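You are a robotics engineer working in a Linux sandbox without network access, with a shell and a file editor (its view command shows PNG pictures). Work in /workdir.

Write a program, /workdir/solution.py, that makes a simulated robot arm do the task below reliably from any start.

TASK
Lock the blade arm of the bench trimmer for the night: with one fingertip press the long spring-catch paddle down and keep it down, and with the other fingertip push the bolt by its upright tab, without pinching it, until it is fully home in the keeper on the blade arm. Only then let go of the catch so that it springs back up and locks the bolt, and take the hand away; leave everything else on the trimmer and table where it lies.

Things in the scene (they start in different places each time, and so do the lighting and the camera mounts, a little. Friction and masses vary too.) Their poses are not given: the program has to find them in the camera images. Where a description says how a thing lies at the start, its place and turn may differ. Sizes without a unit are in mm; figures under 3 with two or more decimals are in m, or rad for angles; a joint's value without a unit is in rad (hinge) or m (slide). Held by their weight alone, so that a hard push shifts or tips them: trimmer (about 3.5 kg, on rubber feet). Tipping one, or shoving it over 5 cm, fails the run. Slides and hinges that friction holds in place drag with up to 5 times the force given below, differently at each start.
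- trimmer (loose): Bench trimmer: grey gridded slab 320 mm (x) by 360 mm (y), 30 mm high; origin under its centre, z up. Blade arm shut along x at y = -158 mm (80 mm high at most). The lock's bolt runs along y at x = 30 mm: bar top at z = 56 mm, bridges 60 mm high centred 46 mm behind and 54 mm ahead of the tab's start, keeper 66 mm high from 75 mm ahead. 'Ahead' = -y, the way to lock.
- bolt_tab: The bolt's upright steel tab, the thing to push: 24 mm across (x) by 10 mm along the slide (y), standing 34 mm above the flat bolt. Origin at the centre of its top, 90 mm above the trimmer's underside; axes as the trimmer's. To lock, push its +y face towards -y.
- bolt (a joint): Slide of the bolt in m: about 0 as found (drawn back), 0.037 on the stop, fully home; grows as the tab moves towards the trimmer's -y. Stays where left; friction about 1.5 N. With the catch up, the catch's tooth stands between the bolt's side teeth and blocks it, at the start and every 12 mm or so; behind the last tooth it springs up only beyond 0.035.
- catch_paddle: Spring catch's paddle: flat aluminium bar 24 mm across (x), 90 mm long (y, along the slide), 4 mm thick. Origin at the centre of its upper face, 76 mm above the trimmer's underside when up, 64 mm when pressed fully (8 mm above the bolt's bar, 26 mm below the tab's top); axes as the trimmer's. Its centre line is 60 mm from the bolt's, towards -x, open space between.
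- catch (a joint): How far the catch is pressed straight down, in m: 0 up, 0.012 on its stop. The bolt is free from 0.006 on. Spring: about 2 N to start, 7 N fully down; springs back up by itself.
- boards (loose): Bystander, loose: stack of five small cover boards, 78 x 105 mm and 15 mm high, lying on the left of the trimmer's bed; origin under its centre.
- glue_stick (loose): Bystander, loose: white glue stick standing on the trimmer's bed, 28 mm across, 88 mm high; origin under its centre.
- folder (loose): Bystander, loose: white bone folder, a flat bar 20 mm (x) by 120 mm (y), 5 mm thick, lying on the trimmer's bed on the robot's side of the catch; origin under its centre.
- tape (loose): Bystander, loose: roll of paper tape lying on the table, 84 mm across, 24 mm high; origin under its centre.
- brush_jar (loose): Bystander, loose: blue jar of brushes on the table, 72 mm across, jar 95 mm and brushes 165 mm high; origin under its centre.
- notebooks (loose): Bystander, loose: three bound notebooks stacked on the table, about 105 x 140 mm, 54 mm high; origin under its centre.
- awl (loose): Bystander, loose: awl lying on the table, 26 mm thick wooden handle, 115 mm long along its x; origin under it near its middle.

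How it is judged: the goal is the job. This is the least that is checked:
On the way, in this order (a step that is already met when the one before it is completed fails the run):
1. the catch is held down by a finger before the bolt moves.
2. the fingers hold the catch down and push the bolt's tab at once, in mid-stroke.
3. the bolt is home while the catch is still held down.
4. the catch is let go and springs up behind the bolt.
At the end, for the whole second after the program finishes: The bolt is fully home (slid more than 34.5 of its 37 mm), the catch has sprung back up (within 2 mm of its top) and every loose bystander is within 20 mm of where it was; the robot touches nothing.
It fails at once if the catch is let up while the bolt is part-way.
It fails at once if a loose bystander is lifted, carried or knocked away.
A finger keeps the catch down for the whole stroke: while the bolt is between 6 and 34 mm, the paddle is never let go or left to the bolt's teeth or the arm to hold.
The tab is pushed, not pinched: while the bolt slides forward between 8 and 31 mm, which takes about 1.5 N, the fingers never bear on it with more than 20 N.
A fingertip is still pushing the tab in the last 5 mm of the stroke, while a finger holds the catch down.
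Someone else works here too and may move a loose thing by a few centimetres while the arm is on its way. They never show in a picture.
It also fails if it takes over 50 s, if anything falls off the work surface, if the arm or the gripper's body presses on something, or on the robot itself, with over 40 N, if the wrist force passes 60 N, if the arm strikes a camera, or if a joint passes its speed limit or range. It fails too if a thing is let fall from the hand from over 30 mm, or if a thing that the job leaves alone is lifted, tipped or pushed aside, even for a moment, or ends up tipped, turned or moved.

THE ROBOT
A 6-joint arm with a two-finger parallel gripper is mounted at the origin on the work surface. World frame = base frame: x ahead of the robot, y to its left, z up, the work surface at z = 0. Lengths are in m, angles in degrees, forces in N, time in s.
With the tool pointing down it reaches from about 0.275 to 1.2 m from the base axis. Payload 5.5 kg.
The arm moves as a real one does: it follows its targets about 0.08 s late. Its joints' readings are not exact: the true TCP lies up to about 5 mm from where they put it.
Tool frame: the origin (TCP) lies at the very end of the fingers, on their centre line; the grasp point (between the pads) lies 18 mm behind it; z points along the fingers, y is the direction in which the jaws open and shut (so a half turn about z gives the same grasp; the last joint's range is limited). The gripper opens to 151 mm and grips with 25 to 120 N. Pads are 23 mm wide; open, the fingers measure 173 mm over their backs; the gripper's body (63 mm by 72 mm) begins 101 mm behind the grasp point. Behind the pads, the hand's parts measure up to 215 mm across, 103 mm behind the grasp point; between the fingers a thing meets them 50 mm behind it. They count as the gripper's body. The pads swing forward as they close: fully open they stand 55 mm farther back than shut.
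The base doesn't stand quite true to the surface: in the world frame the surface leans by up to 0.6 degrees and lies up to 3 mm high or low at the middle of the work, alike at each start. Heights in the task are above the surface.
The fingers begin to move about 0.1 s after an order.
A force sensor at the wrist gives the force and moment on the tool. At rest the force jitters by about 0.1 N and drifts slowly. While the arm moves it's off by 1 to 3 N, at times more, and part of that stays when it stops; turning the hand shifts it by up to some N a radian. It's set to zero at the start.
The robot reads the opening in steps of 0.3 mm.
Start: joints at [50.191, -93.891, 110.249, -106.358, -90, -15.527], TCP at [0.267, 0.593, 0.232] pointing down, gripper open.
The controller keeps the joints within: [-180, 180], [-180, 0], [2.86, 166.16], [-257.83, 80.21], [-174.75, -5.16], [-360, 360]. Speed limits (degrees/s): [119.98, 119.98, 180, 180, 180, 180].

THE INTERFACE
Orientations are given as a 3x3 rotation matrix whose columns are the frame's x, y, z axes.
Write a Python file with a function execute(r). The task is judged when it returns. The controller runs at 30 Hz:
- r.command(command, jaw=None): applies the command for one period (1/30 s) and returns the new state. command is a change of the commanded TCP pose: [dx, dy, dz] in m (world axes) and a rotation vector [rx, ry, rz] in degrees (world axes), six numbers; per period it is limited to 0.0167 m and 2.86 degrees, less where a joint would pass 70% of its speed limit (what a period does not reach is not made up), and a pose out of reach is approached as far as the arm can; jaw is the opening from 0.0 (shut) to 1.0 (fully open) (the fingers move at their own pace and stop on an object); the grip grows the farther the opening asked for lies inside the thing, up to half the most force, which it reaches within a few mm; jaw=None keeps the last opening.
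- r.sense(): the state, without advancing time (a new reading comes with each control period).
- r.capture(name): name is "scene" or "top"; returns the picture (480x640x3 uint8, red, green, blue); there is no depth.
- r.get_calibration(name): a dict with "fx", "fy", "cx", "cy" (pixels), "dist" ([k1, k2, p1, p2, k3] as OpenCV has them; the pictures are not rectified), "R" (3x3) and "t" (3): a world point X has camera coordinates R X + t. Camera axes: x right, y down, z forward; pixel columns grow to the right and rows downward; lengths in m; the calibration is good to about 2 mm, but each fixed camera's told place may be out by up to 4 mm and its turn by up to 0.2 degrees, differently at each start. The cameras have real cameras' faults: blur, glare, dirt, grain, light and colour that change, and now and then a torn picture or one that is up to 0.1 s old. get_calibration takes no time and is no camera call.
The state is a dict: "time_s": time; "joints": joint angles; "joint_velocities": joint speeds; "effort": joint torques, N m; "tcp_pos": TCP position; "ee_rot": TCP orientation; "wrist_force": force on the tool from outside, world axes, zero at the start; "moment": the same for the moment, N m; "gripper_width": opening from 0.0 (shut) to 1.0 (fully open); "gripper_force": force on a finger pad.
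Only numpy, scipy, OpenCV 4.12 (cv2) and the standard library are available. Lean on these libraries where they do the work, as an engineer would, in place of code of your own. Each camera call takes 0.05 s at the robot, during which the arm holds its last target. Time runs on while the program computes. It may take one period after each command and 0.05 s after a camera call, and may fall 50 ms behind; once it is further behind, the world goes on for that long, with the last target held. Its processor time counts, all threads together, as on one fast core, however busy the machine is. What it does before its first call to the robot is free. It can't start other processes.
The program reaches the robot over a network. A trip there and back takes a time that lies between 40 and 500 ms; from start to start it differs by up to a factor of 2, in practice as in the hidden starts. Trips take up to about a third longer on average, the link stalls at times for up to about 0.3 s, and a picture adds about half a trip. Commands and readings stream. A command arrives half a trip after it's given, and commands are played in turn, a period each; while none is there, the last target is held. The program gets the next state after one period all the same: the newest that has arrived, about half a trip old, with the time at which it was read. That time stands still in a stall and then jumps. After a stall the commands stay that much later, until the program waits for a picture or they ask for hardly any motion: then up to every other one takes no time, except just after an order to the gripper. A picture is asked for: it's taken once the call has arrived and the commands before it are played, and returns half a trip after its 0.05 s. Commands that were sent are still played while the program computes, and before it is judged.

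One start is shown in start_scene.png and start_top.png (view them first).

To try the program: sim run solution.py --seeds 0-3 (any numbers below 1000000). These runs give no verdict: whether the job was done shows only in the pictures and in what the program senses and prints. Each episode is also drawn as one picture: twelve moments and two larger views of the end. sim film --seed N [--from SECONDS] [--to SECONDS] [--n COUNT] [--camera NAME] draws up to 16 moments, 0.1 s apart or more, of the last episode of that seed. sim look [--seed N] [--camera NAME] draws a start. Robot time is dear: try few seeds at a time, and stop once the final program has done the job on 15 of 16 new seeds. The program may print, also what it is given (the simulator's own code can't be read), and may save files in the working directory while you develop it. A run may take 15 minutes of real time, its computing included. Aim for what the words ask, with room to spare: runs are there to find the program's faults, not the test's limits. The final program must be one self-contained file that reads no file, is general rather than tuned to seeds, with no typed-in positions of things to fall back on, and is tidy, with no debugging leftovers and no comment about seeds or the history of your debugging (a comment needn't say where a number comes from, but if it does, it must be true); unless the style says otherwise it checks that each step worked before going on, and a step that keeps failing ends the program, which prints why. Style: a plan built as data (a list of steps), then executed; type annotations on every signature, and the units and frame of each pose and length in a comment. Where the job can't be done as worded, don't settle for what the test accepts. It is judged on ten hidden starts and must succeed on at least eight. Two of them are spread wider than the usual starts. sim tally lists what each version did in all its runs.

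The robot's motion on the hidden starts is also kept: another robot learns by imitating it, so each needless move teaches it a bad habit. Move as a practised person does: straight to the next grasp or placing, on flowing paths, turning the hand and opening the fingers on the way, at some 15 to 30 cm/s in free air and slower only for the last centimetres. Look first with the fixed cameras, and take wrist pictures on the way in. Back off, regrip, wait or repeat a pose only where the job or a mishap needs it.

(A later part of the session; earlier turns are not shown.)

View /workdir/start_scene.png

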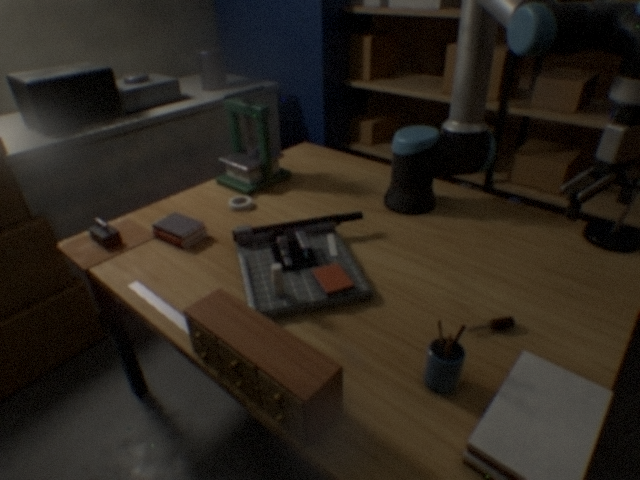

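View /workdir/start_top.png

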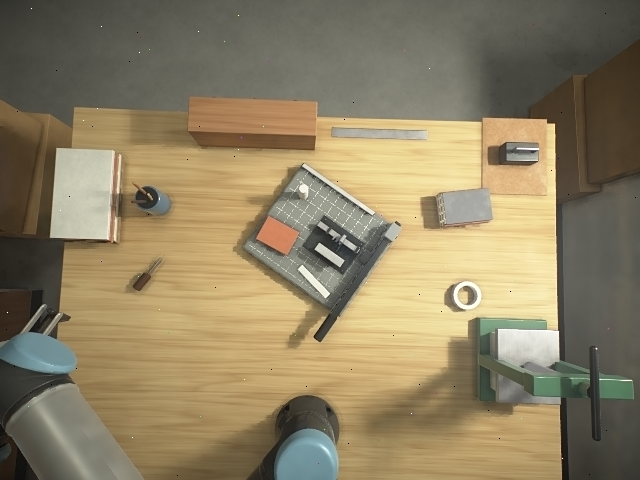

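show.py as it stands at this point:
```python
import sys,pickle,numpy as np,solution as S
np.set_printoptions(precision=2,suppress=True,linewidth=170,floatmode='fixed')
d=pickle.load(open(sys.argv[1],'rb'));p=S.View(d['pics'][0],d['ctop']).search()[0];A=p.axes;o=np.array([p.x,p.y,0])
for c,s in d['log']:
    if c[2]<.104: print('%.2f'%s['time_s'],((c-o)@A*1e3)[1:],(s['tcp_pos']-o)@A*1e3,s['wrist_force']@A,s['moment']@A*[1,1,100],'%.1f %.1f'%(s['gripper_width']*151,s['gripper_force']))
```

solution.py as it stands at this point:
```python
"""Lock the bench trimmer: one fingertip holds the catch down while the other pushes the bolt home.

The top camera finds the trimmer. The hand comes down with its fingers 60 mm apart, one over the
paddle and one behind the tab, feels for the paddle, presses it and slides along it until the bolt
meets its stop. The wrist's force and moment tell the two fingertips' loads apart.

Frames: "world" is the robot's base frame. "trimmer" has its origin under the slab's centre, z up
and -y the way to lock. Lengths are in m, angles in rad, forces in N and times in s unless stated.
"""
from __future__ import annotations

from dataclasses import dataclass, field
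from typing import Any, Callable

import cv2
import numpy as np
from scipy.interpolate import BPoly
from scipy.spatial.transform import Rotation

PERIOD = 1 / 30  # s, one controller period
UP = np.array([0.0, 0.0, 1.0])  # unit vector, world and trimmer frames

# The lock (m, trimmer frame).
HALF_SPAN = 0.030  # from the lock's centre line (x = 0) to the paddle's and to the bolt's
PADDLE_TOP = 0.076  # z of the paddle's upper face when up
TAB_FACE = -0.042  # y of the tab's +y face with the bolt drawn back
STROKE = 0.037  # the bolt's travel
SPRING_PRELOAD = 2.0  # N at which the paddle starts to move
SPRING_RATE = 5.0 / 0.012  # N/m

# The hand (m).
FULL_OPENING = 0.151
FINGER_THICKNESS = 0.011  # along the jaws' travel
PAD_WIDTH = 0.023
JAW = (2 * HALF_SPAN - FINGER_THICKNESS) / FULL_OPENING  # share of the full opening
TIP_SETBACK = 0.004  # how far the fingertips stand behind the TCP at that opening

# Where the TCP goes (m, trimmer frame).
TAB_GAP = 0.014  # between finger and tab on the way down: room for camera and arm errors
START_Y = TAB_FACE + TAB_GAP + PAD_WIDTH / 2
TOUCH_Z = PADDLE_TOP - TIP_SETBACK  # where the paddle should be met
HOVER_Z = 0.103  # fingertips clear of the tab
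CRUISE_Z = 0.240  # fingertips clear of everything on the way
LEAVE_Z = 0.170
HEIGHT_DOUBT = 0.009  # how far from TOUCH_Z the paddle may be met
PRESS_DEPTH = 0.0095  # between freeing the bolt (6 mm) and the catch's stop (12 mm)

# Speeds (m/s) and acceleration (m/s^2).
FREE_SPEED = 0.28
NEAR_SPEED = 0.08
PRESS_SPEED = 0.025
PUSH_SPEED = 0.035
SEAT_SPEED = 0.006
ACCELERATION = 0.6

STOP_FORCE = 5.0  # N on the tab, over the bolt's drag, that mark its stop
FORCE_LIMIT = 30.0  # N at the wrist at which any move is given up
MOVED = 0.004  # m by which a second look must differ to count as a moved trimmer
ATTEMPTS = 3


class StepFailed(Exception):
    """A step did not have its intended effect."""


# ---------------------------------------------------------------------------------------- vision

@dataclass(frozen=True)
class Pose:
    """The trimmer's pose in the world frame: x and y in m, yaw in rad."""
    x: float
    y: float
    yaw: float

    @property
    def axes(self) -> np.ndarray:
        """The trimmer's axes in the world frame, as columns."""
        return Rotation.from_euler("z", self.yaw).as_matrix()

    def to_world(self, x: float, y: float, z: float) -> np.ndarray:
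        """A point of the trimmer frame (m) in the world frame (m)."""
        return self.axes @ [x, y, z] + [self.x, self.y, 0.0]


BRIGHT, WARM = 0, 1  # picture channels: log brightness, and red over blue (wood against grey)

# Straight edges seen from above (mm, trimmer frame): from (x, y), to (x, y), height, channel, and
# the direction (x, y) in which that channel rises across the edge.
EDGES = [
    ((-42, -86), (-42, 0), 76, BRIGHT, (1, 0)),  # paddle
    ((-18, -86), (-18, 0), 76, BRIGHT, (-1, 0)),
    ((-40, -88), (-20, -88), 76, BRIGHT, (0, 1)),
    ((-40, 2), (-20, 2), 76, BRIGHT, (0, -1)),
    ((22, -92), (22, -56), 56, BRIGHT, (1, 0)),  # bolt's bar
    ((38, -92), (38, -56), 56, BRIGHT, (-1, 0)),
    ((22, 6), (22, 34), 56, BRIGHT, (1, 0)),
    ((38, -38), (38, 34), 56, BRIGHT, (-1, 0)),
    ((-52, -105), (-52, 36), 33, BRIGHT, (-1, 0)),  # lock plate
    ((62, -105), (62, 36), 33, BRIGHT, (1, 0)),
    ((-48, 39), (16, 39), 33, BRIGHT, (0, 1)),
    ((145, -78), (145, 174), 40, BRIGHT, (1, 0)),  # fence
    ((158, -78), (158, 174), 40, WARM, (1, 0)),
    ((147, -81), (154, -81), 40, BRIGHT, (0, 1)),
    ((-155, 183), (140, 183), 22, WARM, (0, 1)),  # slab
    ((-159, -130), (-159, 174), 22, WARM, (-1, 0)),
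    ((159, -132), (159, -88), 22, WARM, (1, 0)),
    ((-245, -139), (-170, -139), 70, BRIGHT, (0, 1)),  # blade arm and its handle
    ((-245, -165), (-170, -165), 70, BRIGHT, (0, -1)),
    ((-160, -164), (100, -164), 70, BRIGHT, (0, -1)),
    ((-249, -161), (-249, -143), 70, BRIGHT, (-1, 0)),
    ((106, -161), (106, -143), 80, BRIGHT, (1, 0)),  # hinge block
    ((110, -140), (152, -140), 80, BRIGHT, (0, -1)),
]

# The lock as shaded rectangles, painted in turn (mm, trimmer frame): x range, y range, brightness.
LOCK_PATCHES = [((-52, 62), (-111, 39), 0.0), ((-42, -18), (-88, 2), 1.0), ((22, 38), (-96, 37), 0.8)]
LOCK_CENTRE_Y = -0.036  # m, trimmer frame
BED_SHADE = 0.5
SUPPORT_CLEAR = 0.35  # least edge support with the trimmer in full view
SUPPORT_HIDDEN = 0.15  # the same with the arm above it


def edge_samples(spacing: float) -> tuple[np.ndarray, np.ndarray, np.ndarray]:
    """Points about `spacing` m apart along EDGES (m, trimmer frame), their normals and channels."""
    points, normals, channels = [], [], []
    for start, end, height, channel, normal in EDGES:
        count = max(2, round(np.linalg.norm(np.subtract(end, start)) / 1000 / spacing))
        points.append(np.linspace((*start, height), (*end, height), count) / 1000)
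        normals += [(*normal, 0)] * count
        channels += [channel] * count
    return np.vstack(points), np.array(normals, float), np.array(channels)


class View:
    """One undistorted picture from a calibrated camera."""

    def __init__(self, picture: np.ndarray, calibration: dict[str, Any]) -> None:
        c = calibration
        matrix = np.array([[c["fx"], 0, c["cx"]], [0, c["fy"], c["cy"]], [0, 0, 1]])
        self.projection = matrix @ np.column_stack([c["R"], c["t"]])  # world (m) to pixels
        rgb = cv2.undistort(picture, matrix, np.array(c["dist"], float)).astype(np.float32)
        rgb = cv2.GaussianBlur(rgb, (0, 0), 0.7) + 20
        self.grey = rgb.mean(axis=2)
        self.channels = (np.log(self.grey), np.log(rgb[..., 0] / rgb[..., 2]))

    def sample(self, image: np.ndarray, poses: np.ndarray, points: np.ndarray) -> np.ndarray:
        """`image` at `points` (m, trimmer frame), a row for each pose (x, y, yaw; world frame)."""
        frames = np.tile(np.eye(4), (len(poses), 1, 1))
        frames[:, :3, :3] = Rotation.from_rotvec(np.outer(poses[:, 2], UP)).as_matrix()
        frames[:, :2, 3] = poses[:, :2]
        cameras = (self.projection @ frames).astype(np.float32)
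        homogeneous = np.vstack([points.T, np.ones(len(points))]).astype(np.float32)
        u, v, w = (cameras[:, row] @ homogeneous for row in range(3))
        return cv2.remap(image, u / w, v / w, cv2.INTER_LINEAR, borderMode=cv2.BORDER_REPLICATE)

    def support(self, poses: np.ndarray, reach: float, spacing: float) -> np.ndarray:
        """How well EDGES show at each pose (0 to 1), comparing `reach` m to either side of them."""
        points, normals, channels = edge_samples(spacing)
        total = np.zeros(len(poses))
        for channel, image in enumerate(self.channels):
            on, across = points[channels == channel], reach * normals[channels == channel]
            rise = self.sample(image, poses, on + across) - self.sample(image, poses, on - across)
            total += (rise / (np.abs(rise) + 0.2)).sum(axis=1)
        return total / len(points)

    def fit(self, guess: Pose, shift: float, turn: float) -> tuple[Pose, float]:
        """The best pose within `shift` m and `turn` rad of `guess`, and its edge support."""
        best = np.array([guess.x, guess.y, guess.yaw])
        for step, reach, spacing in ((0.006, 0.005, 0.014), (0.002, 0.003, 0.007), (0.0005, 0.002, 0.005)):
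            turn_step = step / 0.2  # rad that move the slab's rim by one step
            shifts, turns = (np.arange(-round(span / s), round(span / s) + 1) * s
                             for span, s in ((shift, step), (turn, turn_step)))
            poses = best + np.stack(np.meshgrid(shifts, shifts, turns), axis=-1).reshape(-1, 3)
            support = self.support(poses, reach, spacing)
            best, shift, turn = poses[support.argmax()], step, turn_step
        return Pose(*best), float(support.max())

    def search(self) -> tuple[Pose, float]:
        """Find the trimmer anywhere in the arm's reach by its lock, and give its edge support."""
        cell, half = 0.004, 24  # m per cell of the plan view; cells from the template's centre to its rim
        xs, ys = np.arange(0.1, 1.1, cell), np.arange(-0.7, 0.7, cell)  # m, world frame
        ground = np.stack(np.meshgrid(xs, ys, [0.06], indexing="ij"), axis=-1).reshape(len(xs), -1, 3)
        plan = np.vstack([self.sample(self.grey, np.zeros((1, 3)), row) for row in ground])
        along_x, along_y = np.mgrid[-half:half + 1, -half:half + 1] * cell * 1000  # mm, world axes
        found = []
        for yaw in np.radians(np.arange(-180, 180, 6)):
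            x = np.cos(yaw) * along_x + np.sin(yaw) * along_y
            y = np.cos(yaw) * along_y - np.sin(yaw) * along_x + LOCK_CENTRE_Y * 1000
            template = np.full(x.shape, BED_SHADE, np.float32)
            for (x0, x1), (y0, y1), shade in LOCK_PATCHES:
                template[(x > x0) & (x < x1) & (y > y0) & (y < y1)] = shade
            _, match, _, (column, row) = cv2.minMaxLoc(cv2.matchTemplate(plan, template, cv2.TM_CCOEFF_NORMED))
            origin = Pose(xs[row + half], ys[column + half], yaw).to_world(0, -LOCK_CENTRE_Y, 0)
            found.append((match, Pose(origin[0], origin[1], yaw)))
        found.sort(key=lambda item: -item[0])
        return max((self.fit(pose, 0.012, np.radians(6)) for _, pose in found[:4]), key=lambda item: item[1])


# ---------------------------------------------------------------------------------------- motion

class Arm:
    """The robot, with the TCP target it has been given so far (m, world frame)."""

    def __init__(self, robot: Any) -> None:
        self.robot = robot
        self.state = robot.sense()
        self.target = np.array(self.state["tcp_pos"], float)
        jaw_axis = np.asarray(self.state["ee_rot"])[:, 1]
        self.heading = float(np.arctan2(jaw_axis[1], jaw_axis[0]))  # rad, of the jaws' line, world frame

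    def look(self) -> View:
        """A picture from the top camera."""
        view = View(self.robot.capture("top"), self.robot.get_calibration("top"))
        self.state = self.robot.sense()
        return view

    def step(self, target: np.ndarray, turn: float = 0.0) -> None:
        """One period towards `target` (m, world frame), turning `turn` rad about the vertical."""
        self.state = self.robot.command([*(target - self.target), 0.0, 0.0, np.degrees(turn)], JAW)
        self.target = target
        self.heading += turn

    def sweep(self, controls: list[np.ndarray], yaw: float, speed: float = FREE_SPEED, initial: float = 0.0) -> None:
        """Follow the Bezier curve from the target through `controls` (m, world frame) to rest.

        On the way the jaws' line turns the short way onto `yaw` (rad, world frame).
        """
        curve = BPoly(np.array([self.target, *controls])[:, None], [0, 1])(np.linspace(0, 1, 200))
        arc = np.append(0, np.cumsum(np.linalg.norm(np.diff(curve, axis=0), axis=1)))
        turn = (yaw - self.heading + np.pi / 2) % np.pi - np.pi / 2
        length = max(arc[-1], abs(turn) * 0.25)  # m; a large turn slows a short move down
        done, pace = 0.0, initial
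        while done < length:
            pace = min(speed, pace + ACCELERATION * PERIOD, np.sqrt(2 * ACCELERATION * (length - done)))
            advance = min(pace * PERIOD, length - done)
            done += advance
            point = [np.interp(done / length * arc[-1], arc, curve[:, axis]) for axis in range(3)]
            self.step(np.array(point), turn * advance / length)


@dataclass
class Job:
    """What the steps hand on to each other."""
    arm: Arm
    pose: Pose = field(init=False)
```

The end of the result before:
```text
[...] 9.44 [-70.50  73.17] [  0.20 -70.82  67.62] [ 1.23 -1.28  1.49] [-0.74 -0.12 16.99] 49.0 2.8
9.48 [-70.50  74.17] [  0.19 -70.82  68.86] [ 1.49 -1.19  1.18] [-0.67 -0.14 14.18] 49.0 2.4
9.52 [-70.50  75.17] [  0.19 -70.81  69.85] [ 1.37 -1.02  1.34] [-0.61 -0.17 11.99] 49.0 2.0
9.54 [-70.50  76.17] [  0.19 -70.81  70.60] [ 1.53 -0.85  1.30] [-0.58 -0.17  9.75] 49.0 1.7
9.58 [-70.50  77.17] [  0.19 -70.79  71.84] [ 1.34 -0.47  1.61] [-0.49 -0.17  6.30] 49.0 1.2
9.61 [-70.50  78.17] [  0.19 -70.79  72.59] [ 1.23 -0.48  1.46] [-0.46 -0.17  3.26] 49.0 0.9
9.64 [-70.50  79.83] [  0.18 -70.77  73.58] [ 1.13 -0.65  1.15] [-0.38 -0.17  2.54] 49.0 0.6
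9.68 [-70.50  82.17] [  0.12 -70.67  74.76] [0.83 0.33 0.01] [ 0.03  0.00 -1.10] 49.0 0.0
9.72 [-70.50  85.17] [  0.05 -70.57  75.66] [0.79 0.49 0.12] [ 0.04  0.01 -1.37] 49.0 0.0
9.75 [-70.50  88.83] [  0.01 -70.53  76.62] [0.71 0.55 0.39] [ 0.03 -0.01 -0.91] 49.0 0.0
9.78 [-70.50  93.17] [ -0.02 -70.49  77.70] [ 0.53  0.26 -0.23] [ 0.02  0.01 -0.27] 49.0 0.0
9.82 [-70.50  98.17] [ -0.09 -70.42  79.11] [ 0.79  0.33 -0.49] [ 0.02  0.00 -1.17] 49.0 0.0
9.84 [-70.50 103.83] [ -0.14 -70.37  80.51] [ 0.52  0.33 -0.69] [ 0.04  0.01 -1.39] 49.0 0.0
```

```bash
cd /workdir; python3 - <<'E'
s=open('head.py').read()
s=s[:s.index('# ---------------------------------------------------------------------------------------- motion')]
a=s.index('# The lock (m, trimmer frame).');b=s.index('class StepFailed')
s=s[:a]+'''# The lock (m, trimmer frame).
HALF_SPAN = 0.030  # from the lock's centre line (x = 0) to the paddle's and to the bolt's
PADDLE_TOP = 0.076  # z of the paddle's upper face when up
TAB_FACE = -0.042  # y of the tab's +y face with the bolt drawn back
STROKE = 0.037  # the bolt's travel
SPRING_PRELOAD = 2.0  # N at which the paddle starts to move
SPRING_RATE = 5.0 / 0.012  # N/m

# The hand (m).
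FULL_OPENING = 0.151
FINGER_THICKNESS = 0.011  # along the jaws' travel
PAD_WIDTH = 0.023
JAW = (2 * HALF_SPAN - FINGER_THICKNESS) / FULL_OPENING  # share of the full opening
TIP_SETBACK = 0.003  # how far the fingertips stand behind the TCP at that opening

# Where the TCP goes (m, trimmer frame).
TAB_GAP = 0.014  # between finger and tab on the way down: room for camera and arm errors
START_Y = TAB_FACE + TAB_GAP + PAD_WIDTH / 2
TOUCH_Z = PADDLE_TOP - TIP_SETBACK  # where the paddle should be met
HEIGHT_DOUBT = 0.009  # how far from TOUCH_Z it may be met
HOVER_Z = 0.103  # fingertips clear of the tab
CRUISE_Z = 0.240  # fingertips clear of everything on the way
LEAVE_Z = 0.170
PRESS_DEPTH = 0.0095  # between freeing the bolt (6 mm) and the catch's stop (12 mm)
SEAT_LENGTH = 0.004  # the end of the stroke, which is taken slowly
BACK_OFF = 0.003  # frees the tab before the finger rises
ALIGNED = 0.004  # how far the hand may stand from its place above the lock

# Speeds (m/s) and acceleration (m/s^2).
FREE_SPEED = 0.28
NEAR_SPEED = 0.08
PRESS_SPEED = 0.025
PUSH_SPEED = 0.035
SEAT_SPEED = 0.006
RELEASE_SPEED = 0.04
ACCELERATION = 0.6

# How far the target may run ahead of the last reading (m): this bounds the force when readings are late.
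FREE_LEAD = 0.025
PRESS_LEAD = 0.008
PUSH_LEAD = 0.012
SEAT_LEAD = 0.002

# Forces (N).
TOUCH_FORCE = 0.7  # on the pads: a fingertip has met something
WRIST_TOUCH_FORCE = 3.0  # the same at the wrist, whose reading is coarser
STOP_FORCE = 4.0  # over the sliding drag: the bolt has met its stop
JAM_FORCE = 12.0  # over what the step should take: something is in the way

ATTEMPTS = 3
STEP_TIME = 8.0  # s that a move by feel may take


'''+s[b:]
s=s.replace('''SUPPORT_HIDDEN = 0.15  # the same with the arm above it
''','''SUPPORT_HIDDEN = 0.12  # the same with the arm above it
SUPPORT_GAIN = 0.02  # by which a new pose must beat the known one to count as a moved trimmer
''').replace('found[:4]','found[:3]').replace("return Pose(*best), float","return Pose(*best.tolist()), float")
s=s.replace('''        return self.axes @ [x, y, z] + [self.x, self.y, 0.0]
''','''        return self.axes @ [x, y, z] + [self.x, self.y, 0.0]

    def from_world(self, point: np.ndarray) -> np.ndarray:
        """A point of the world frame (m) in the trimmer frame (m)."""
        return self.axes.T @ (point - [self.x, self.y, 0.0])
''').replace("The wrist's force and moment tell the two fingertips' loads apart.","Paddle, tab and stop are each found by touch.")
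s+='''# ---------------------------------------------------------------------------------------- motion

class Arm:
    """The robot, with the target it has been given so far and the states it has sent back."""

    def __init__(self, robot: Any) -> None:
        self.robot = robot
        self.states: list[dict[str, Any]] = [robot.sense()]
        self.speed = 0.0  # m/s, of the target
        self.adopt_reading()

    @property
    def state(self) -> dict[str, Any]:
        """The newest state."""
        return self.states[-1]

    def adopt_reading(self) -> None:
        """Take the resting arm's pose for the target."""
        self.target = np.array(self.state["tcp_pos"], float)  # m, world frame
        jaw_axis = np.asarray(self.state["ee_rot"])[:, 1]
        self.heading = float(np.arctan2(jaw_axis[1], jaw_axis[0]))  # rad, of the jaws' line, world frame

    def turn_to(self, yaw: float) -> float:
        """The shortest turn (rad) that lays the jaws' line along `yaw` (rad, world frame)."""
        return (yaw - self.heading + np.pi / 2) % np.pi - np.pi / 2

    def look(self) -> View:
        """A picture from the top camera."""
        view = View(self.robot.capture("top"), self.robot.get_calibration("top"))
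        self.states.append(self.robot.sense())
        self.speed = 0.0
        return view

    def step(self, shift: np.ndarray, turn: float = 0.0) -> None:
        """One period: move the target by `shift` (m, world axes) and `turn` rad about the vertical."""
        self.states.append(self.robot.command([*shift, 0.0, 0.0, np.degrees(turn)], JAW))
        self.target = self.target + shift
        self.heading += turn
        self.speed = float(np.linalg.norm(shift)) / PERIOD

    def creep(self, direction: np.ndarray, speed: float, lead: float, most: float = np.inf) -> None:
        """One period along `direction` (unit, world axes), gathering `speed` m/s.

        The target moves by `most` m at most, and to no more than `lead` m ahead of the last reading.
        """
        room = lead - (self.target - self.state["tcp_pos"]) @ direction
        pace = min(speed, self.speed + ACCELERATION * PERIOD)
        self.step(direction * max(0.0, min(pace * PERIOD, room, most)))

    def sweep(self, controls: list[np.ndarray], yaw: float, speed: float, stop: bool = True) -> None:
        """Follow the Bezier curve from the target through `controls` (m, world frame) at `speed` m/s.

        On the way the jaws' line turns onto `yaw` (rad, world frame). With `stop` the move ends at rest.
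        """
        curve = BPoly(np.array([self.target, *controls])[:, None], [0, 1])(np.linspace(0, 1, 200))
        arc = np.append(0, np.cumsum(np.linalg.norm(np.diff(curve, axis=0), axis=1)))
        turn = self.turn_to(yaw)
        length = max(arc[-1], abs(turn) * 0.25)  # m; a large turn slows a short move down
        done, pace = 0.0, self.speed
        while done < length:
            pace = min(speed, pace + ACCELERATION * PERIOD, braking_speed(length - done) if stop else speed)
            advance = min(pace * PERIOD, length - done)
            done += advance
            point = np.array([np.interp(done / length * arc[-1], arc, axis) for axis in curve.T])
            self.step(point - self.target, turn * advance / length)


def braking_speed(distance: float, final: float = 0.0) -> float:
    """The speed (m/s) from which the target can slow to `final` m/s within `distance` m."""
    return float(np.sqrt(final ** 2 + 2 * ACCELERATION * max(distance, 0.0)))


# ----------------------------------------------------------------------------------------- steps

@dataclass(frozen=True)
class Feel:
    """One reading in the trimmer frame."""
    y: float  # m, of the TCP
    z: float  # m, of the TCP
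    resistance: float  # N on the hand along +y, against the stroke
    lift: float  # N on the hand along +z
    pads: float  # N on the two pads together


@dataclass
class Job:
    """What the steps hand on to each other."""
    arm: Arm
    pose: Pose = field(init=False)
    tare: np.ndarray = field(init=False)  # N, world axes: the wrist's reading with the hand free
    paddle_z: float = field(init=False)  # m, trimmer frame: the TCP's z where the paddle was met
    tab_y: float | None = None  # m, trimmer frame: the TCP's y where the tab was met
    depth: float = PRESS_DEPTH  # m by which the paddle is pressed

    @property
    def target(self) -> np.ndarray:
        """The TCP's target (m, trimmer frame)."""
        return self.pose.from_world(self.arm.target)

    def feel(self, state: dict[str, Any]) -> Feel:
        """A state of the robot as a reading in the trimmer frame."""
        _, y, z = self.pose.from_world(np.asarray(state["tcp_pos"]))
        _, resistance, lift = self.pose.axes.T @ (state["wrist_force"] - self.tare)
        return Feel(y, z, resistance, lift, 2 * state["gripper_force"])

    def move(self, waypoints: list[tuple[float, float]], speed: float, stop: bool = True) -> None:
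        """Sweep over the lock's centre line through control points (y, z; m, trimmer frame) at `speed` m/s."""
        self.arm.sweep([self.pose.to_world(0.0, y, z) for y, z in waypoints], self.pose.yaw, speed, stop)


def find_trimmer(job: Job) -> None:
    """Locate the trimmer while the arm is out of the picture."""
    job.pose, support = job.arm.look().search()
    if support < SUPPORT_CLEAR:
        raise StepFailed(f"nothing in the picture matches the trimmer (edge support {support:.2f})")


def approach(job: Job) -> None:
    """Swing over the table and down to just above the lock, turning and narrowing the hand on the way."""
    above, hover = (job.pose.to_world(0.0, START_Y, z) for z in (CRUISE_Z, HOVER_Z))
    midway = np.append((job.arm.target + above)[:2] / 2, CRUISE_Z)
    job.arm.sweep([midway, above, hover], job.pose.yaw, FREE_SPEED)


def check_alignment(job: Job) -> None:
    """Look at what the arm leaves visible of the trimmer, and check that the hand is over its lock."""
    arm = job.arm
    view = arm.look()
    _, support_here = view.fit(job.pose, 0.0, 0.0)
    pose, support = view.fit(job.pose, 0.06, np.radians(15))
    if support > support_here + SUPPORT_GAIN:
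        if support < SUPPORT_HIDDEN:
            raise StepFailed(f"the trimmer cannot be made out under the arm (edge support {support:.2f})")
        job.pose = pose
    miss = np.linalg.norm(job.pose.to_world(0.0, START_Y, HOVER_Z) - arm.state["tcp_pos"])
    if miss > ALIGNED or abs(arm.turn_to(job.pose.yaw)) > np.radians(2):
        raise StepFailed(f"the hand stands {miss * 1000:.0f} mm from its place above the lock")
    if abs(arm.state["gripper_width"] - JAW) * FULL_OPENING > 0.002:
        raise StepFailed("the fingers are not at their opening")
    job.tare = np.array(arm.state["wrist_force"])


def realign(job: Job) -> None:
    """Shift the resting hand to its place above the lock."""
    job.arm.adopt_reading()
    job.move([(START_Y, HOVER_Z)], FREE_SPEED)


def press_catch(job: Job) -> None:
    """Come down until a fingertip meets the paddle, and press it by a set depth from there."""
    arm = job.arm
    for _ in range(round(STEP_TIME / PERIOD)):
        clearance = job.target[2] - (TOUCH_Z + HEIGHT_DOUBT)
        speed = min(NEAR_SPEED, braking_speed(clearance, PRESS_SPEED))
        arm.creep(-UP, speed, min(FREE_LEAD, PRESS_LEAD + max(job.feel(arm.state).z - TOUCH_Z - HEIGHT_DOUBT, 0.0)))
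        before, now = (job.feel(state) for state in arm.states[-2:])
        lift = min(before.lift, now.lift)
        if now.pads > TOUCH_FORCE or lift > WRIST_TOUCH_FORCE:
            break
        if now.z < TOUCH_Z - HEIGHT_DOUBT:
            raise StepFailed("no paddle under the finger")
    else:
        raise StepFailed("the hand does not come down")
    job.paddle_z = now.z + max(max(now.pads, lift) - SPRING_PRELOAD, 0.0) / SPRING_RATE
    if job.paddle_z > TOUCH_Z + HEIGHT_DOUBT:
        raise StepFailed("a finger met something above the paddle")
    job.move([(START_Y, job.paddle_z - job.depth)], PRESS_SPEED)


def rise_and_look(job: Job) -> None:
    """Go back above the lock and line the hand up anew."""
    job.move([(START_Y, HOVER_Z)], NEAR_SPEED)
    perform(ALIGN, job)


def push_bolt(job: Job) -> None:
    """Slide along the pressed paddle, take the tab along and bring the bolt gently onto its stop."""
    arm, ahead = job.arm, -job.pose.axes[:, 1]
    start_y = job.target[1]
    trace: list[Feel] = []
    bare_pads = None  # N on the pads with the paddle pressed and the tab not yet met
    for _ in range(round(STEP_TIME / PERIOD)):
        seat_y = (START_Y if job.tab_y is None else job.tab_y) - STROKE + SEAT_LENGTH
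        speed = min(PUSH_SPEED, braking_speed(job.target[1] - seat_y, SEAT_SPEED))
        lead = min(PUSH_LEAD, SEAT_LEAD + max(job.feel(arm.state).y - seat_y, 0.0) + SEAT_LEAD)
        arm.creep(ahead, speed, lead if job.feel(arm.state).y > seat_y else SEAT_LEAD)
        now = job.feel(arm.state)
        if start_y - now.y < 0.0005:
            continue
        trace.append(now)
        if max(now.pads, now.lift) < SPRING_PRELOAD:
            raise StepFailed("the finger is not on the paddle")
        bare_pads = now.pads if bare_pads is None else bare_pads
        if job.tab_y is None and now.pads > bare_pads + TOUCH_FORCE:
            job.tab_y = trace[-2].y
        drag = [past.resistance for past in trace if 0.001 < past.y - now.y < 0.008]
        excess = now.resistance - np.median(drag) if drag else 0.0
        if now.y < seat_y and excess > STOP_FORCE:
            return
        if excess > JAM_FORCE:
            raise StepFailed("the bolt is blocked short of home")
        if now.y < START_Y - 2 * TAB_GAP - STROKE:
            break
    raise StepFailed("the bolt's stop was not met")


def ease_and_press(job: Job) -> None:
    """Take the load off the tab and press the catch a little deeper."""
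    job.depth += 0.001
    job.move([(job.feel(job.arm.state).y + BACK_OFF, job.paddle_z - job.depth)], PRESS_SPEED)


def release_catch(job: Job) -> None:
    """Ease off the tab, let the paddle rise under the finger and carry on up, clear of the trimmer."""
    arm = job.arm
    first = len(arm.states)
    y = job.feel(arm.state).y + BACK_OFF
    job.move([(y, job.target[2]), (y, job.target[2]), (y, job.paddle_z)], RELEASE_SPEED, stop=False)
    job.move([(y, LEAVE_Z)], FREE_SPEED)
    # A catch left on a tooth stays 6 mm down; a free one bears on the finger all the way up.
    near_top = [now for now in map(job.feel, arm.states[first:]) if 0.0 < job.paddle_z - now.z < 0.005]
    if near_top and not any(now.pads > TOUCH_FORCE or now.lift > SPRING_PRELOAD / 2 for now in near_top):
        raise StepFailed("the catch did not follow the finger up")
    if job.feel(arm.state).pads > TOUCH_FORCE:
        raise StepFailed("the hand still touches something")


def push_again(job: Job) -> None:
    """Come back down behind the tab, press the catch and seat the bolt once more."""
    y = job.target[1]
    job.move([(y, job.paddle_z + BACK_OFF)], NEAR_SPEED)
    job.move([(y, job.paddle_z - job.depth)], PRESS_SPEED)
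    perform(PUSH, job)


# ------------------------------------------------------------------------------------------ plan

@dataclass(frozen=True)
class Step:
    """An action that raises StepFailed unless it worked, and what to do before trying it again."""
    name: str
    action: Callable[[Job], None]
    recover: Callable[[Job], None] | None = None


ALIGN = Step("line up over the lock", check_alignment, realign)
PUSH = Step("push the bolt home", push_bolt, ease_and_press)
PLAN = [
    Step("find the trimmer", find_trimmer),
    Step("approach the lock", approach),
    ALIGN,
    Step("press the catch", press_catch, rise_and_look),
    PUSH,
    Step("let the catch go and withdraw", release_catch, push_again),
]


def perform(step: Step, job: Job) -> None:
    """Carry out a step, with up to ATTEMPTS tries."""
    for attempt in range(1, ATTEMPTS + 1):
        try:
            return step.action(job)
        except StepFailed as failure:
            if attempt == ATTEMPTS:
                raise StepFailed(f"could not {step.name}: {failure}") from failure
            print(f"{step.name}: {failure}; trying again")
        if step.recover:
            step.recover(job)


def execute(r: Any) -> None:
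    """Run the plan on the robot `r`."""
    cv2.setNumThreads(1)
    job = Job(Arm(r))
    try:
        for step in PLAN:
            perform(step, job)
    except StepFailed as failure:
        print(f"Stopped: {failure}.")
    else:
        print("The bolt is home and the catch is up.")
'''
open('solution.py','w').write(s)
E
cat > summ.py <<'E'
import sys,pickle,numpy as np,solution as S,cv2
for f in sys.argv[1:]:
    d=pickle.load(open(f,'rb'));p=S.View(d['pics'][0],d['ctop']).search()[0];A=p.axes;o=np.array([p.x,p.y,0])
    L=[s for c,s in d['log']];P=np.array([(s['tcp_pos']-o)@A*1e3 for s in L]);F=np.array([s['wrist_force']@A for s in L]);G=np.array([2*s['gripper_force'] for s in L]);T=np.array([s['time_s'] for s in L])
    on=np.where(G>.3)[0]
    if not len(on): print(f,'no touch');continue
    i=on[0];k=np.argmax(G);sl=np.where((P[:,1]<P[i,1]-1)&(np.arange(len(G))<k))[0];b=G[sl[0]];j=sl[np.argmax(G[sl]>b+.6)]
    mid=sl[(P[sl,1]<P[j,1]-5)&(P[sl,1]>P[j,1]-30)]
    print(f[-9:],'pose %.2f %.2f %4.0f| touch z %.1f depth %.1f spring %.1f| gap %.1f travel %.1f drag %.1f| peak tab %.1f Fy %.1f| last touch z %.1f| t touch %.1f stop %.1f end %.1f pics %d maxdt %.2f'%(p.x,p.y,np.degrees(p.yaw),P[i,2],P[i,2]-P[j,2],b,P[i,1]-P[j-1,1],P[j-1,1]-P[:,1][i:].min(),np.median(G[mid])-b,G[k]-b,F[:,1].max(),P[on[-1],2],T[i],T[k],T[-1],len(d['pics']),np.diff(T[i:]).max()))
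E
cat solution.py wrap.py > t.py; sim run t.py --seeds 2-5; python3 summ.py data/r*
```

```text
seed 2: ran (9.29 s, 0.16 s of it while the program computed)
  peaks (forces smoothed over 0.04 s; joint_speed as a share of its limit): {'wrist_N': 18.43, 'joint_speed': 0.26}
  printed:
    The bolt is home and the catch is up.
    data/r1799221648824743227.pk
seed 3: ran (8.68 s, 0.12 s of it while the program computed)
  peaks (forces smoothed over 0.04 s; joint_speed as a share of its limit): {'wrist_N': 20.28, 'joint_speed': 0.31}
  printed:
    The bolt is home and the catch is up.
    data/r1799221647126545859.pk
seed 4: ran (9.49 s, 0.23 s of it while the program computed)
  peaks (forces smoothed over 0.04 s; joint_speed as a share of its limit): {'wrist_N': 22.98, 'joint_speed': 0.28}
  printed:
    The bolt is home and the catch is up.
    data/r1799221649164308029.pk
seed 5: ran (9.48 s, 0.17 s of it while the program computed)
  peaks (forces smoothed over 0.04 s; joint_speed as a share of its limit): {'wrist_N': 24.97, 'joint_speed': 0.3}
  printed:
    The bolt is home and the catch is up.
    data/r1799221649219647517.pk
seed 2 drawn, picture: /workdir/pics/film_16_2.png
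seed 3 drawn, picture: /workdir/pics/film_16_3.png
seed 4 drawn, picture: /workdir/pics/film_16_4.png
seed 5 drawn, picture: /workdir/pics/film_16_5.png
4 run
974117.pk pose 0.61 0.02   28| touch z 72.8 depth 9.6 spring 5.2| gap 18.5 travel 36.7 drag 3.2| peak tab 17.9 Fy 24.5| last touch z 73.6| t touch 4.4 stop 8.8 end 10.2 pics 2 maxdt 0.04
945566.pk pose 0.63 -0.08  -50| touch z 73.8 depth 8.9 spring 4.7| gap 20.0 travel 37.7 drag 5.4| peak tab 12.4 Fy 17.1| last touch z 73.1| t touch 4.7 stop 9.3 end 10.9 pics 2 maxdt 0.09
545859.pk pose 0.46 0.08   22| touch z 72.2 depth 9.4 spring 4.9| gap 9.6 travel 37.3 drag 2.4| peak tab 11.2 Fy 16.4| last touch z 71.9| t touch 3.9 stop 6.4 end 7.3 pics 2 maxdt 0.04
743227.pk pose 0.63 -0.00   -3| touch z 73.1 depth 9.2 spring 5.0| gap 15.3 travel 36.4 drag 2.2| peak tab 11.3 Fy 16.7| last touch z 73.6| t touch 4.4 stop 6.9 end 7.9 pics 2 maxdt 0.04
308029.pk pose 0.51 0.09   -2| touch z 71.0 depth 9.2 spring 5.4| gap 14.8 travel 36.9 drag 4.3| peak tab 14.0 Fy 19.9| last touch z 72.2| t touch 4.2 stop 7.1 end 8.1 pics 2 maxdt 0.03
647517.pk pose 0.51 -0.03   -4| touch z 72.5 depth 9.3 spring 5.1| gap 13.9 travel 37.1 drag 6.1| peak tab 15.9 Fy 20.7| last touch z 73.1| t touch 4.5 stop 7.1 end 8.1 pics 2 maxdt 0.03
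```

View /workdir/pics/film_16_3.png

```bash
cd /workdir; python3 show.py data/r1799221649219647517.pk | awk 'NR>3'; sim film --seed 3 --from 6 --to 8.6 --n 4 --camera top
```

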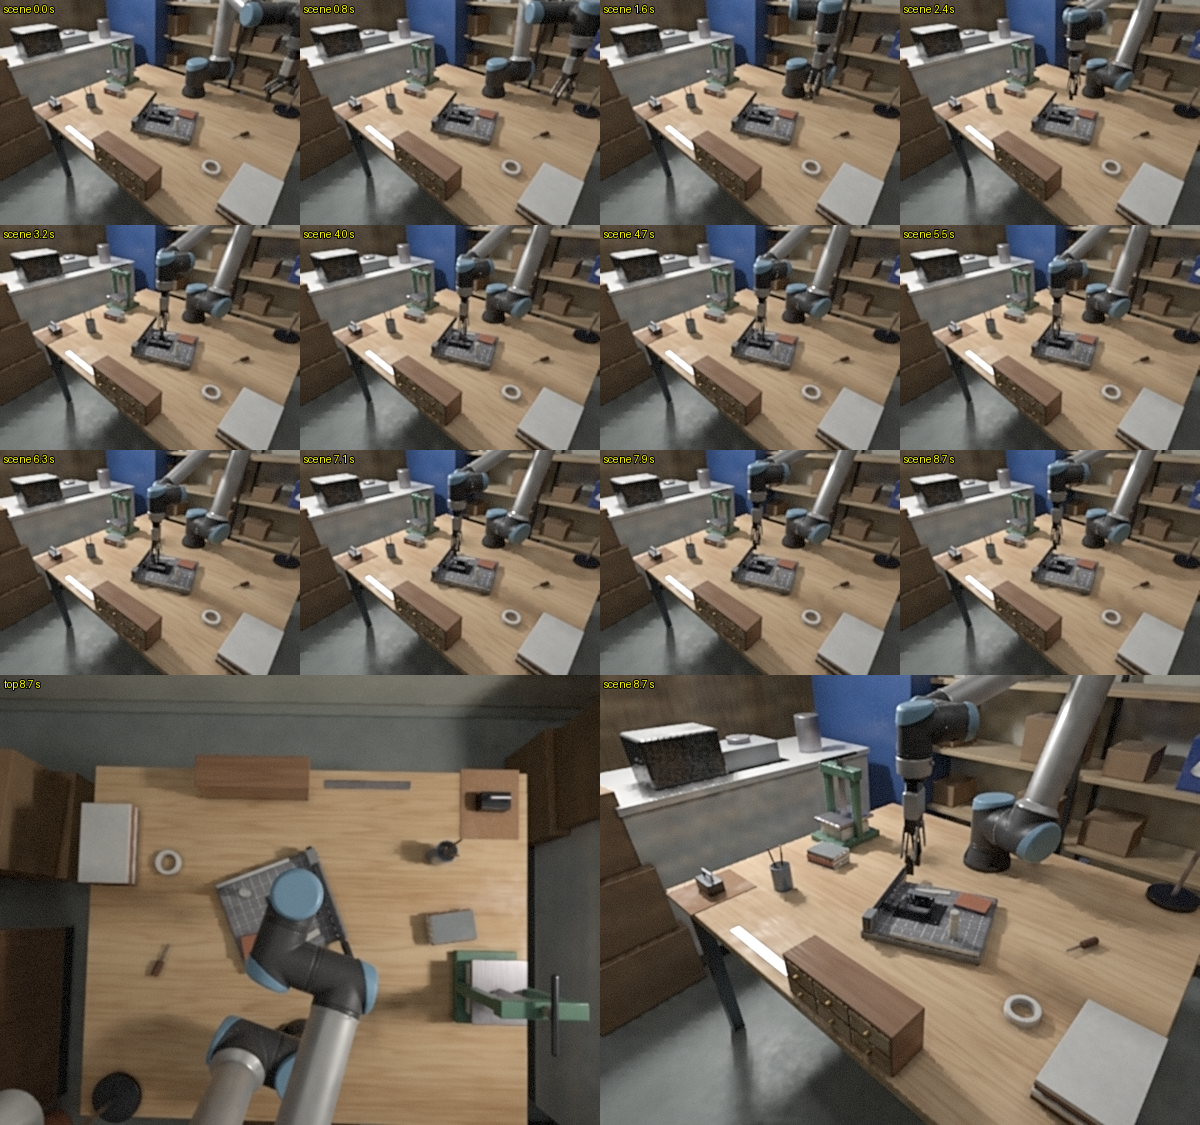

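```text
3.59 [-16.50 101.00] [ -0.06 -16.49 102.92] [-0.21 -0.10 -0.37] [0.00 0.01 0.94] 49.0 0.0
3.62 [-16.50  99.00] [ -0.03 -16.50 102.95] [-0.23 -0.28 -0.17] [0.02 0.03 0.97] 49.0 0.0
3.66 [-16.50  96.33] [  0.02 -16.51 102.87] [-0.26 -0.21  0.18] [0.01 0.03 1.00] 49.0 0.0
3.68 [-16.50  93.67] [  0.08 -16.53 102.60] [ 0.05 -0.12  0.65] [0.01 0.01 1.03] 49.0 0.0
3.68 [-16.50  91.00] [  0.08 -16.53 102.60] [ 0.05 -0.12  0.65] [0.01 0.01 1.03] 49.0 0.0
3.68 [-16.50  88.33] [  0.08 -16.53 102.60] [ 0.05 -0.12  0.65] [0.01 0.01 1.03] 49.0 0.0
3.79 [-16.50  85.67] [  0.18 -16.57  98.45] [ 0.40 -0.75 -1.13] [-0.03 -0.00  1.08] 49.0 0.0
3.83 [-16.50  83.30] [ -0.06 -16.48  97.18] [-0.23 -0.39 -1.48] [0.01 0.06 1.78] 49.0 0.0
3.86 [-16.50  81.74] [ -0.10 -16.46  96.30] [-0.09 -0.35  1.00] [0.02 0.07 0.87] 49.0 0.0
3.89 [-16.50  80.91] [  0.12 -16.54  95.01] [0.15 0.08 1.02] [-0.01  0.01  0.14] 49.0 0.0
3.92 [-16.50  80.08] [  0.23 -16.58  92.96] [-0.23 -0.42  0.55] [-0.01 -0.00  0.17] 49.0 0.0
3.96 [-16.50  79.24] [  0.22 -16.58  90.55] [-0.07 -0.22  0.56] [0.00 0.04 0.35] 49.0 0.0
3.99 [-16.50  78.41] [  0.16 -16.56  87.98] [-0.01 -0.07  0.21] [0.00 0.03 0.38] 49.0 0.0
4.03 [-16.50  77.58] [  0.05 -16.52  85.50] [ 0.51 -0.30 -0.47] [-0.01  0.03  0.46] 49.0 0.0
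4.06 [-16.50  76.74] [ -0.08 -16.47  83.46] [ 0.10 -0.14 -0.49] [0.00 0.05 1.12] 49.0 0.0
4.09 [-16.50  75.91] [ -0.17 -16.44  81.93] [-0.03 -0.27 -0.76] [0.01 0.05 0.96] 49.0 0.0
4.12 [-16.50  75.08] [ -0.19 -16.43  80.79] [-0.16 -0.04 -0.28] [-0.00  0.03  1.13] 49.0 0.0
4.16 [-16.50  74.24] [ -0.14 -16.45  79.87] [-0.08 -0.30 -0.40] [0.01 0.01 0.97] 49.0 0.0
4.19 [-16.50  73.41] [ -0.09 -16.47  79.03] [-0.12 -0.19  0.23] [0.00 0.03 0.93] 49.0 0.0
4.22 [-16.50  72.58] [ -0.05 -16.48  78.21] [ 0.07 -0.28  0.03] [0.00 0.02 0.52] 49.0 0.0
4.26 [-16.50  71.74] [ -0.03 -16.49  77.40] [0.12 0.17 0.12] [0.00 0.01 0.82] 49.0 0.0
4.29 [-16.50  70.91] [ -0.01 -16.50  76.58] [-0.11 -0.27  0.14] [-0.01  0.02  0.31] 49.0 0.0
4.33 [-16.50  70.08] [ -0.00 -16.50  75.75] [ 0.07 -0.22  0.23] [0.00 0.02 0.19] 49.0 0.0
4.36 [-16.50  69.24] [  0.00 -16.50  74.93] [ 0.13 -0.10  0.36] [0.01 0.02 0.36] 49.0 0.0
4.39 [-16.50  68.41] [ -0.00 -16.50  74.09] [ 0.04 -0.12  0.43] [-0.01  0.03  0.72] 49.0 0.0
4.42 [-16.50  67.58] [  0.00 -16.50  73.26] [ 0.54 -0.19  0.35] [0.00 0.02 0.91] 49.0 0.0
4.46 [-16.50  66.74] [  0.02 -16.51  72.45] [-0.35  0.57  1.88] [ 0.08  0.22 -0.47] 49.0 0.7
4.49 [-16.50  65.91] [  0.03 -16.51  71.64] [-0.87  0.44  2.18] [ 0.10  0.33 -1.32] 49.0 0.9
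4.53 [-16.50  65.08] [  0.04 -16.52  70.83] [-0.98  0.09  2.48] [ 0.10  0.39 -0.60] 49.0 1.0
4.56 [-16.50  64.24] [  0.05 -16.52  70.01] [-0.93  0.22  2.48] [ 0.12  0.46 -0.74] 49.0 1.2
4.59 [-16.50  63.41] [  0.05 -16.52  69.18] [-0.70 -0.02  2.87] [ 0.13  0.51 -0.31] 49.0 1.4
4.62 [-16.50  62.95] [  0.06 -16.53  68.36] [-0.78  0.47  3.23] [ 0.15  0.57 -0.29] 49.0 1.5
4.66 [-17.63  62.95] [  0.06 -16.53  67.54] [-0.99  0.31  3.53] [ 0.17  0.63 -0.95] 49.0 1.7
4.69 [-18.79  62.95] [  0.07 -16.54  66.72] [-1.26  0.57  3.84] [ 0.19  0.70 -0.93] 49.0 1.9
4.72 [-19.96  62.95] [  0.08 -16.54  65.90] [-1.46  0.29  4.10] [ 0.20  0.75 -0.96] 49.0 2.0
4.76 [-21.13  62.95] [  0.08 -16.54  65.07] [-1.63  0.69  4.39] [ 0.22  0.82 -1.00] 49.0 2.2
4.79 [-22.29  62.95] [  0.08 -16.54  64.29] [-1.65  0.15  4.18] [ 0.20  0.79 -0.80] 49.0 2.3
4.83 [-23.46  62.95] [  0.06 -16.64  63.67] [-1.34  2.90  4.17] [ 1.01  0.63 -6.08] 49.0 2.4
4.86 [-24.63  62.95] [  0.04 -16.97  63.28] [-0.60  5.66  4.70] [  2.02   0.34 -11.67] 49.0 2.5
4.89 [-25.79  62.95] [  0.07 -17.71  63.12] [-0.69  5.31  4.42] [  1.96   0.30 -12.13] 49.0 2.5
4.92 [-26.96  62.95] [  0.12 -18.72  63.08] [-0.53  5.10  4.58] [  1.94   0.28 -12.59] 49.0 2.5
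4.96 [-28.13  62.95] [  0.16 -19.85  63.09] [-0.60  5.05  4.94] [  1.92   0.27 -12.92] 49.0 2.5
4.99 [-29.29  62.95] [  0.20 -21.01  63.11] [-0.60  4.84  4.80] [  1.92   0.25 -12.52] 49.0 2.5
5.03 [-30.46  62.95] [  0.22 -22.18  63.13] [-0.32  5.31  5.03] [  1.93   0.22 -12.43] 49.0 2.5
5.06 [-31.63  62.95] [  0.24 -23.35  63.14] [-0.14  5.25  5.23] [  1.93   0.21 -12.87] 49.0 2.5
5.09 [-32.79  62.95] [  0.24 -24.53  63.14] [-0.13  5.29  5.10] [  1.92   0.20 -12.77] 49.0 2.5
5.12 [-33.96  62.95] [  0.25 -25.70  63.15] [0.21 5.06 5.17] [  1.92   0.19 -12.62] 49.0 2.5
5.16 [-35.13  62.95] [  0.25 -26.87  63.15] [0.41 4.84 5.35] [  1.91   0.20 -12.23] 49.0 2.5
5.19 [-36.29  62.95] [  0.25 -28.04  63.15] [0.06 4.90 5.22] [  1.92   0.20 -12.73] 49.0 2.5
5.22 [-37.46  62.95] [  0.25 -29.20  63.16] [-0.21  4.81  5.30] [  1.92   0.21 -13.19] 49.0 2.6
5.26 [-38.63  62.95] [  0.25 -30.37  63.15] [0.20 4.79 5.14] [  1.93   0.20 -12.52] 49.0 2.6
5.29 [-39.79  62.95] [  0.25 -31.40  63.13] [-0.19 11.30  6.41] [4.25 0.09 8.18] 49.0 5.6
5.33 [-40.96  62.95] [  0.26 -32.34  63.11] [-0.06 11.15  7.54] [4.21 0.22 8.63] 49.0 5.6
5.36 [-42.13  62.95] [  0.26 -33.43  63.11] [-0.43 11.23  7.54] [4.18 0.27 8.54] 49.0 5.6
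5.39 [-43.29  62.95] [  0.27 -34.57  63.12] [-0.26 11.22  7.14] [4.19 0.26 7.98] 49.0 5.6
5.42 [-44.46  62.95] [  0.27 -35.73  63.12] [-0.68 10.82  7.46] [4.19 0.27 7.36] 49.0 5.6
5.46 [-45.63  62.95] [  0.27 -36.90  63.12] [-0.43 11.12  7.28] [4.18 0.28 8.63] 49.0 5.6
5.49 [-46.79  62.95] [  0.27 -38.06  63.13] [-0.58 10.71  7.58] [4.16 0.29 9.21] 49.0 5.6
5.53 [-47.96  62.95] [  0.27 -39.23  63.13] [-0.48 10.75  7.78] [4.17 0.30 8.42] 49.0 5.6
5.56 [-49.13  62.95] [  0.27 -40.40  63.13] [-0.23 10.71  7.89] [4.17 0.31 8.22] 49.0 5.6
5.59 [-50.29  62.95] [  0.27 -41.57  63.13] [-0.33 10.84  7.88] [4.16 0.32 9.83] 49.0 5.6
5.62 [-51.46  62.95] [  0.28 -42.73  63.14] [-0.73 10.70  7.95] [4.17 0.34 8.19] 49.0 5.6
5.66 [-52.63  62.95] [  0.28 -43.90  63.14] [-0.93 10.55  7.98] [4.17 0.35 7.62] 49.0 5.6
5.69 [-53.79  62.95] [  0.28 -45.07  63.14] [-0.80 10.63  8.27] [4.16 0.35 8.15] 49.0 5.6
5.72 [-54.96  62.95] [  0.28 -46.24  63.14] [-0.57 11.24  8.54] [4.16 0.36 8.13] 49.0 5.6
5.76 [-56.13  62.95] [  0.29 -47.41  63.15] [-0.91 10.81  8.55] [4.16 0.37 8.52] 49.0 5.6
5.79 [-57.29  62.95] [  0.29 -48.58  63.15] [-0.83 10.62  8.81] [4.17 0.39 7.56] 49.0 5.6
5.83 [-58.46  62.95] [  0.29 -49.75  63.15] [-1.03 10.59  9.27] [4.16 0.40 7.79] 49.0 5.6
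5.86 [-59.63  62.95] [  0.29 -50.92  63.16] [-1.03 10.63  9.36] [4.16 0.41 7.00] 49.0 5.6
5.89 [-60.79  62.95] [  0.29 -52.09  63.16] [-1.11 10.77  9.03] [4.17 0.42 7.02] 49.0 5.6
5.92 [-61.96  62.95] [  0.30 -53.26  63.16] [-1.20 10.77  8.99] [4.17 0.42 6.85] 49.0 5.6
5.96 [-63.13  62.95] [  0.30 -54.42  63.16] [-1.23 11.04  9.34] [4.17 0.43 7.37] 49.0 5.6
5.99 [-63.73  62.95] [  0.30 -55.60  63.16] [-1.04 10.89  9.37] [4.17 0.44 7.25] 49.0 5.6
6.03 [-63.93  62.95] [  0.30 -56.76  63.17] [-1.29 10.96  9.17] [4.18 0.45 6.56] 49.0 5.6
6.06 [-64.13  62.95] [  0.31 -57.93  63.17] [-0.87 10.86  9.17] [4.17 0.44 7.65] 49.0 5.6
6.09 [-64.33  62.95] [  0.31 -59.10  63.17] [-1.08 10.96  9.17] [4.16 0.47 7.83] 49.0 5.6
6.12 [-64.53  62.95] [  0.31 -60.27  63.17] [-1.19 11.01  9.33] [4.17 0.47 7.15] 49.0 5.6
6.16 [-64.73  62.95] [  0.31 -61.38  63.18] [-1.19 10.39  9.54] [4.06 0.51 6.53] 49.0 5.6
6.19 [-64.93  62.95] [  0.32 -62.26  63.18] [-1.47  9.78  9.41] [4.00 0.53 6.30] 49.0 5.5
6.22 [-65.13  62.95] [  0.32 -62.84  63.18] [-1.46 10.20  9.43] [4.02 0.52 6.71] 49.0 5.5
6.26 [-65.33  62.95] [  0.32 -63.20  63.18] [-1.25 10.45  9.37] [4.05 0.50 5.73] 49.0 5.5
6.29 [-65.53  62.95] [  0.32 -63.47  63.18] [-1.46 10.50  9.21] [4.06 0.49 5.77] 49.0 5.5
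6.33 [-65.53  62.95] [  0.32 -63.69  63.19] [-1.51 10.71  9.49] [4.06 0.49 5.57] 49.0 5.5
6.36 [-65.69  62.95] [  0.31 -63.89  63.18] [-1.34 10.69  9.57] [4.07 0.48 5.84] 49.0 5.5
6.39 [-65.89  62.95] [  0.31 -64.09  63.19] [-1.36 10.65  9.50] [4.07 0.49 6.24] 49.0 5.5
6.42 [-66.09  62.95] [  0.32 -64.29  63.19] [-1.20 10.69  9.37] [4.08 0.49 5.46] 49.0 5.5
6.46 [-66.29  62.95] [  0.32 -64.48  63.19] [-1.08 10.85  9.33] [4.09 0.49 6.28] 49.0 5.5
6.49 [-66.48  62.95] [  0.32 -64.68  63.19] [-1.19 10.61  9.46] [4.08 0.48 6.07] 49.0 5.5
6.53 [-66.68  62.95] [  0.31 -64.86  63.19] [-1.23 10.76  9.46] [4.08 0.49 6.00] 49.0 5.5
6.56 [-66.86  62.95] [  0.32 -65.05  63.19] [-1.28 10.32  9.57] [4.08 0.48 5.21] 49.0 5.5
6.59 [-67.05  62.95] [  0.32 -65.24  63.19] [-1.30 10.81  9.70] [4.07 0.50 6.22] 49.0 5.5
6.62 [-67.24  62.95] [  0.32 -65.44  63.19] [-1.09 10.75  9.54] [4.07 0.49 6.08] 49.0 5.5
6.66 [-67.44  62.95] [  0.32 -65.63  63.19] [-0.94 10.59  9.58] [4.07 0.49 6.94] 49.0 5.5
6.69 [-67.63  62.95] [  0.32 -65.83  63.19] [-1.16 10.64  9.62] [4.07 0.49 6.65] 49.0 5.5
6.72 [-67.83  62.95] [  0.32 -66.02  63.19] [-1.34 10.38  9.70] [4.06 0.49 6.67] 49.0 5.5
6.76 [-68.02  62.95] [  0.32 -66.21  63.19] [-1.27 10.27  9.50] [4.06 0.49 7.45] 49.0 5.5
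6.79 [-68.21  62.95] [  0.32 -66.40  63.19] [-1.21 10.49  9.47] [4.06 0.49 6.87] 49.0 5.5
6.83 [-68.40  62.95] [  0.32 -66.59  63.19] [-1.22 10.50  9.51] [4.06 0.49 7.09] 49.0 5.5
6.86 [-68.59  62.95] [  0.32 -66.79  63.19] [-1.25 10.65  9.57] [4.06 0.49 6.17] 49.0 5.5
6.89 [-68.79  62.95] [  0.32 -66.98  63.19] [-1.27 10.68  9.63] [4.06 0.50 6.36] 49.0 5.5
6.92 [-68.98  62.95] [  0.32 -67.17  63.19] [-1.35 11.78  9.94] [ 4.55  0.53 11.10] 49.0 6.2
6.96 [-69.17  62.95] [  0.32 -67.25  63.18] [-1.52 14.11 11.23] [ 5.39  0.55 15.18] 49.0 7.0
6.99 [-69.25  62.95] [  0.32 -67.30  63.16] [-1.74 15.72 12.00] [ 5.94  0.61 20.81] 49.0 7.8
7.03 [-68.50  62.95] [  0.33 -67.37  63.15] [-1.90 17.33 12.86] [ 6.62  0.67 25.79] 49.0 8.6
7.06 [-67.17  62.99] [  0.33 -67.43  63.14] [-2.20 18.98 13.68] [ 7.20  0.71 33.35] 49.0 9.5
7.09 [-65.87  63.26] [  0.33 -67.49  63.13] [-2.41 20.68 14.64] [ 7.87  0.75 38.09] 49.0 10.4
7.12 [-64.92  64.15] [  0.33 -67.47  63.12] [-2.58 20.13 14.98] [ 7.74  0.80 39.09] 49.0 10.5
7.16 [-64.54  65.42] [  0.35 -67.23  63.15] [-2.44 14.19 12.73] [ 5.49  0.77 31.60] 49.0 8.6
7.19 [-64.39  66.75] [  0.33 -66.95  63.25] [-0.89  3.78  7.06] [ 1.46  0.42 22.37] 49.0 5.3
7.22 [-64.34  68.08] [  0.26 -66.61  63.49] [ 0.40 -5.23  3.76] [-1.88 -0.05 12.94] 49.0 2.5
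7.26 [-64.31  69.41] [  0.32 -66.15  64.13] [-0.15 -4.88  4.08] [-1.74  0.22 12.16] 49.0 2.3
7.29 [-64.31  70.74] [  0.32 -65.60  65.03] [-0.05 -4.09  3.79] [-1.55  0.15 11.92] 49.0 2.1
7.33 [-64.30  72.08] [  0.32 -65.19  66.15] [-0.10 -3.61  3.81] [-1.40  0.13 10.13] 49.0 1.9
7.36 [-64.30  72.45] [  0.32 -64.94  67.39] [-0.03 -3.02  3.27] [-1.23  0.11  8.55] 49.0 1.7
7.39 [-64.30  73.49] [  0.32 -64.80  68.68] [ 0.47 -3.32  2.39] [-1.05  0.05  8.53] 49.0 1.4
7.42 [-64.30  75.20] [  0.31 -64.70  69.97] [ 0.16 -2.58  2.30] [-0.85 -0.01  6.51] 49.0 1.2
7.46 [-64.30  77.57] [  0.31 -64.64  71.19] [ 0.03 -2.17  2.43] [-0.69  0.10  5.01] 49.0 0.9
7.49 [-64.30  80.61] [  0.31 -64.61  72.14] [ 0.63 -1.33  1.38] [-0.54 -0.03  4.31] 49.0 0.7
7.53 [-64.30  84.32] [  0.25 -64.53  73.07] [ 0.41 -0.96  0.66] [-0.27 -0.19  2.16] 49.0 0.5
7.56 [-64.30  88.69] [  0.09 -64.40  74.28] [-0.05 -0.05 -0.93] [ 0.02  0.03 -0.29] 49.0 0.0
7.59 [-64.30  93.73] [ -0.11 -64.28  76.00] [-0.00 -0.43 -1.45] [0.02 0.03 0.98] 49.0 0.0
7.62 [-64.30  99.44] [ -0.22 -64.21  78.39] [-0.15 -0.48 -1.61] [0.01 0.03 0.54] 49.0 0.0
picture: /workdir/pics/part_0_3.png
```

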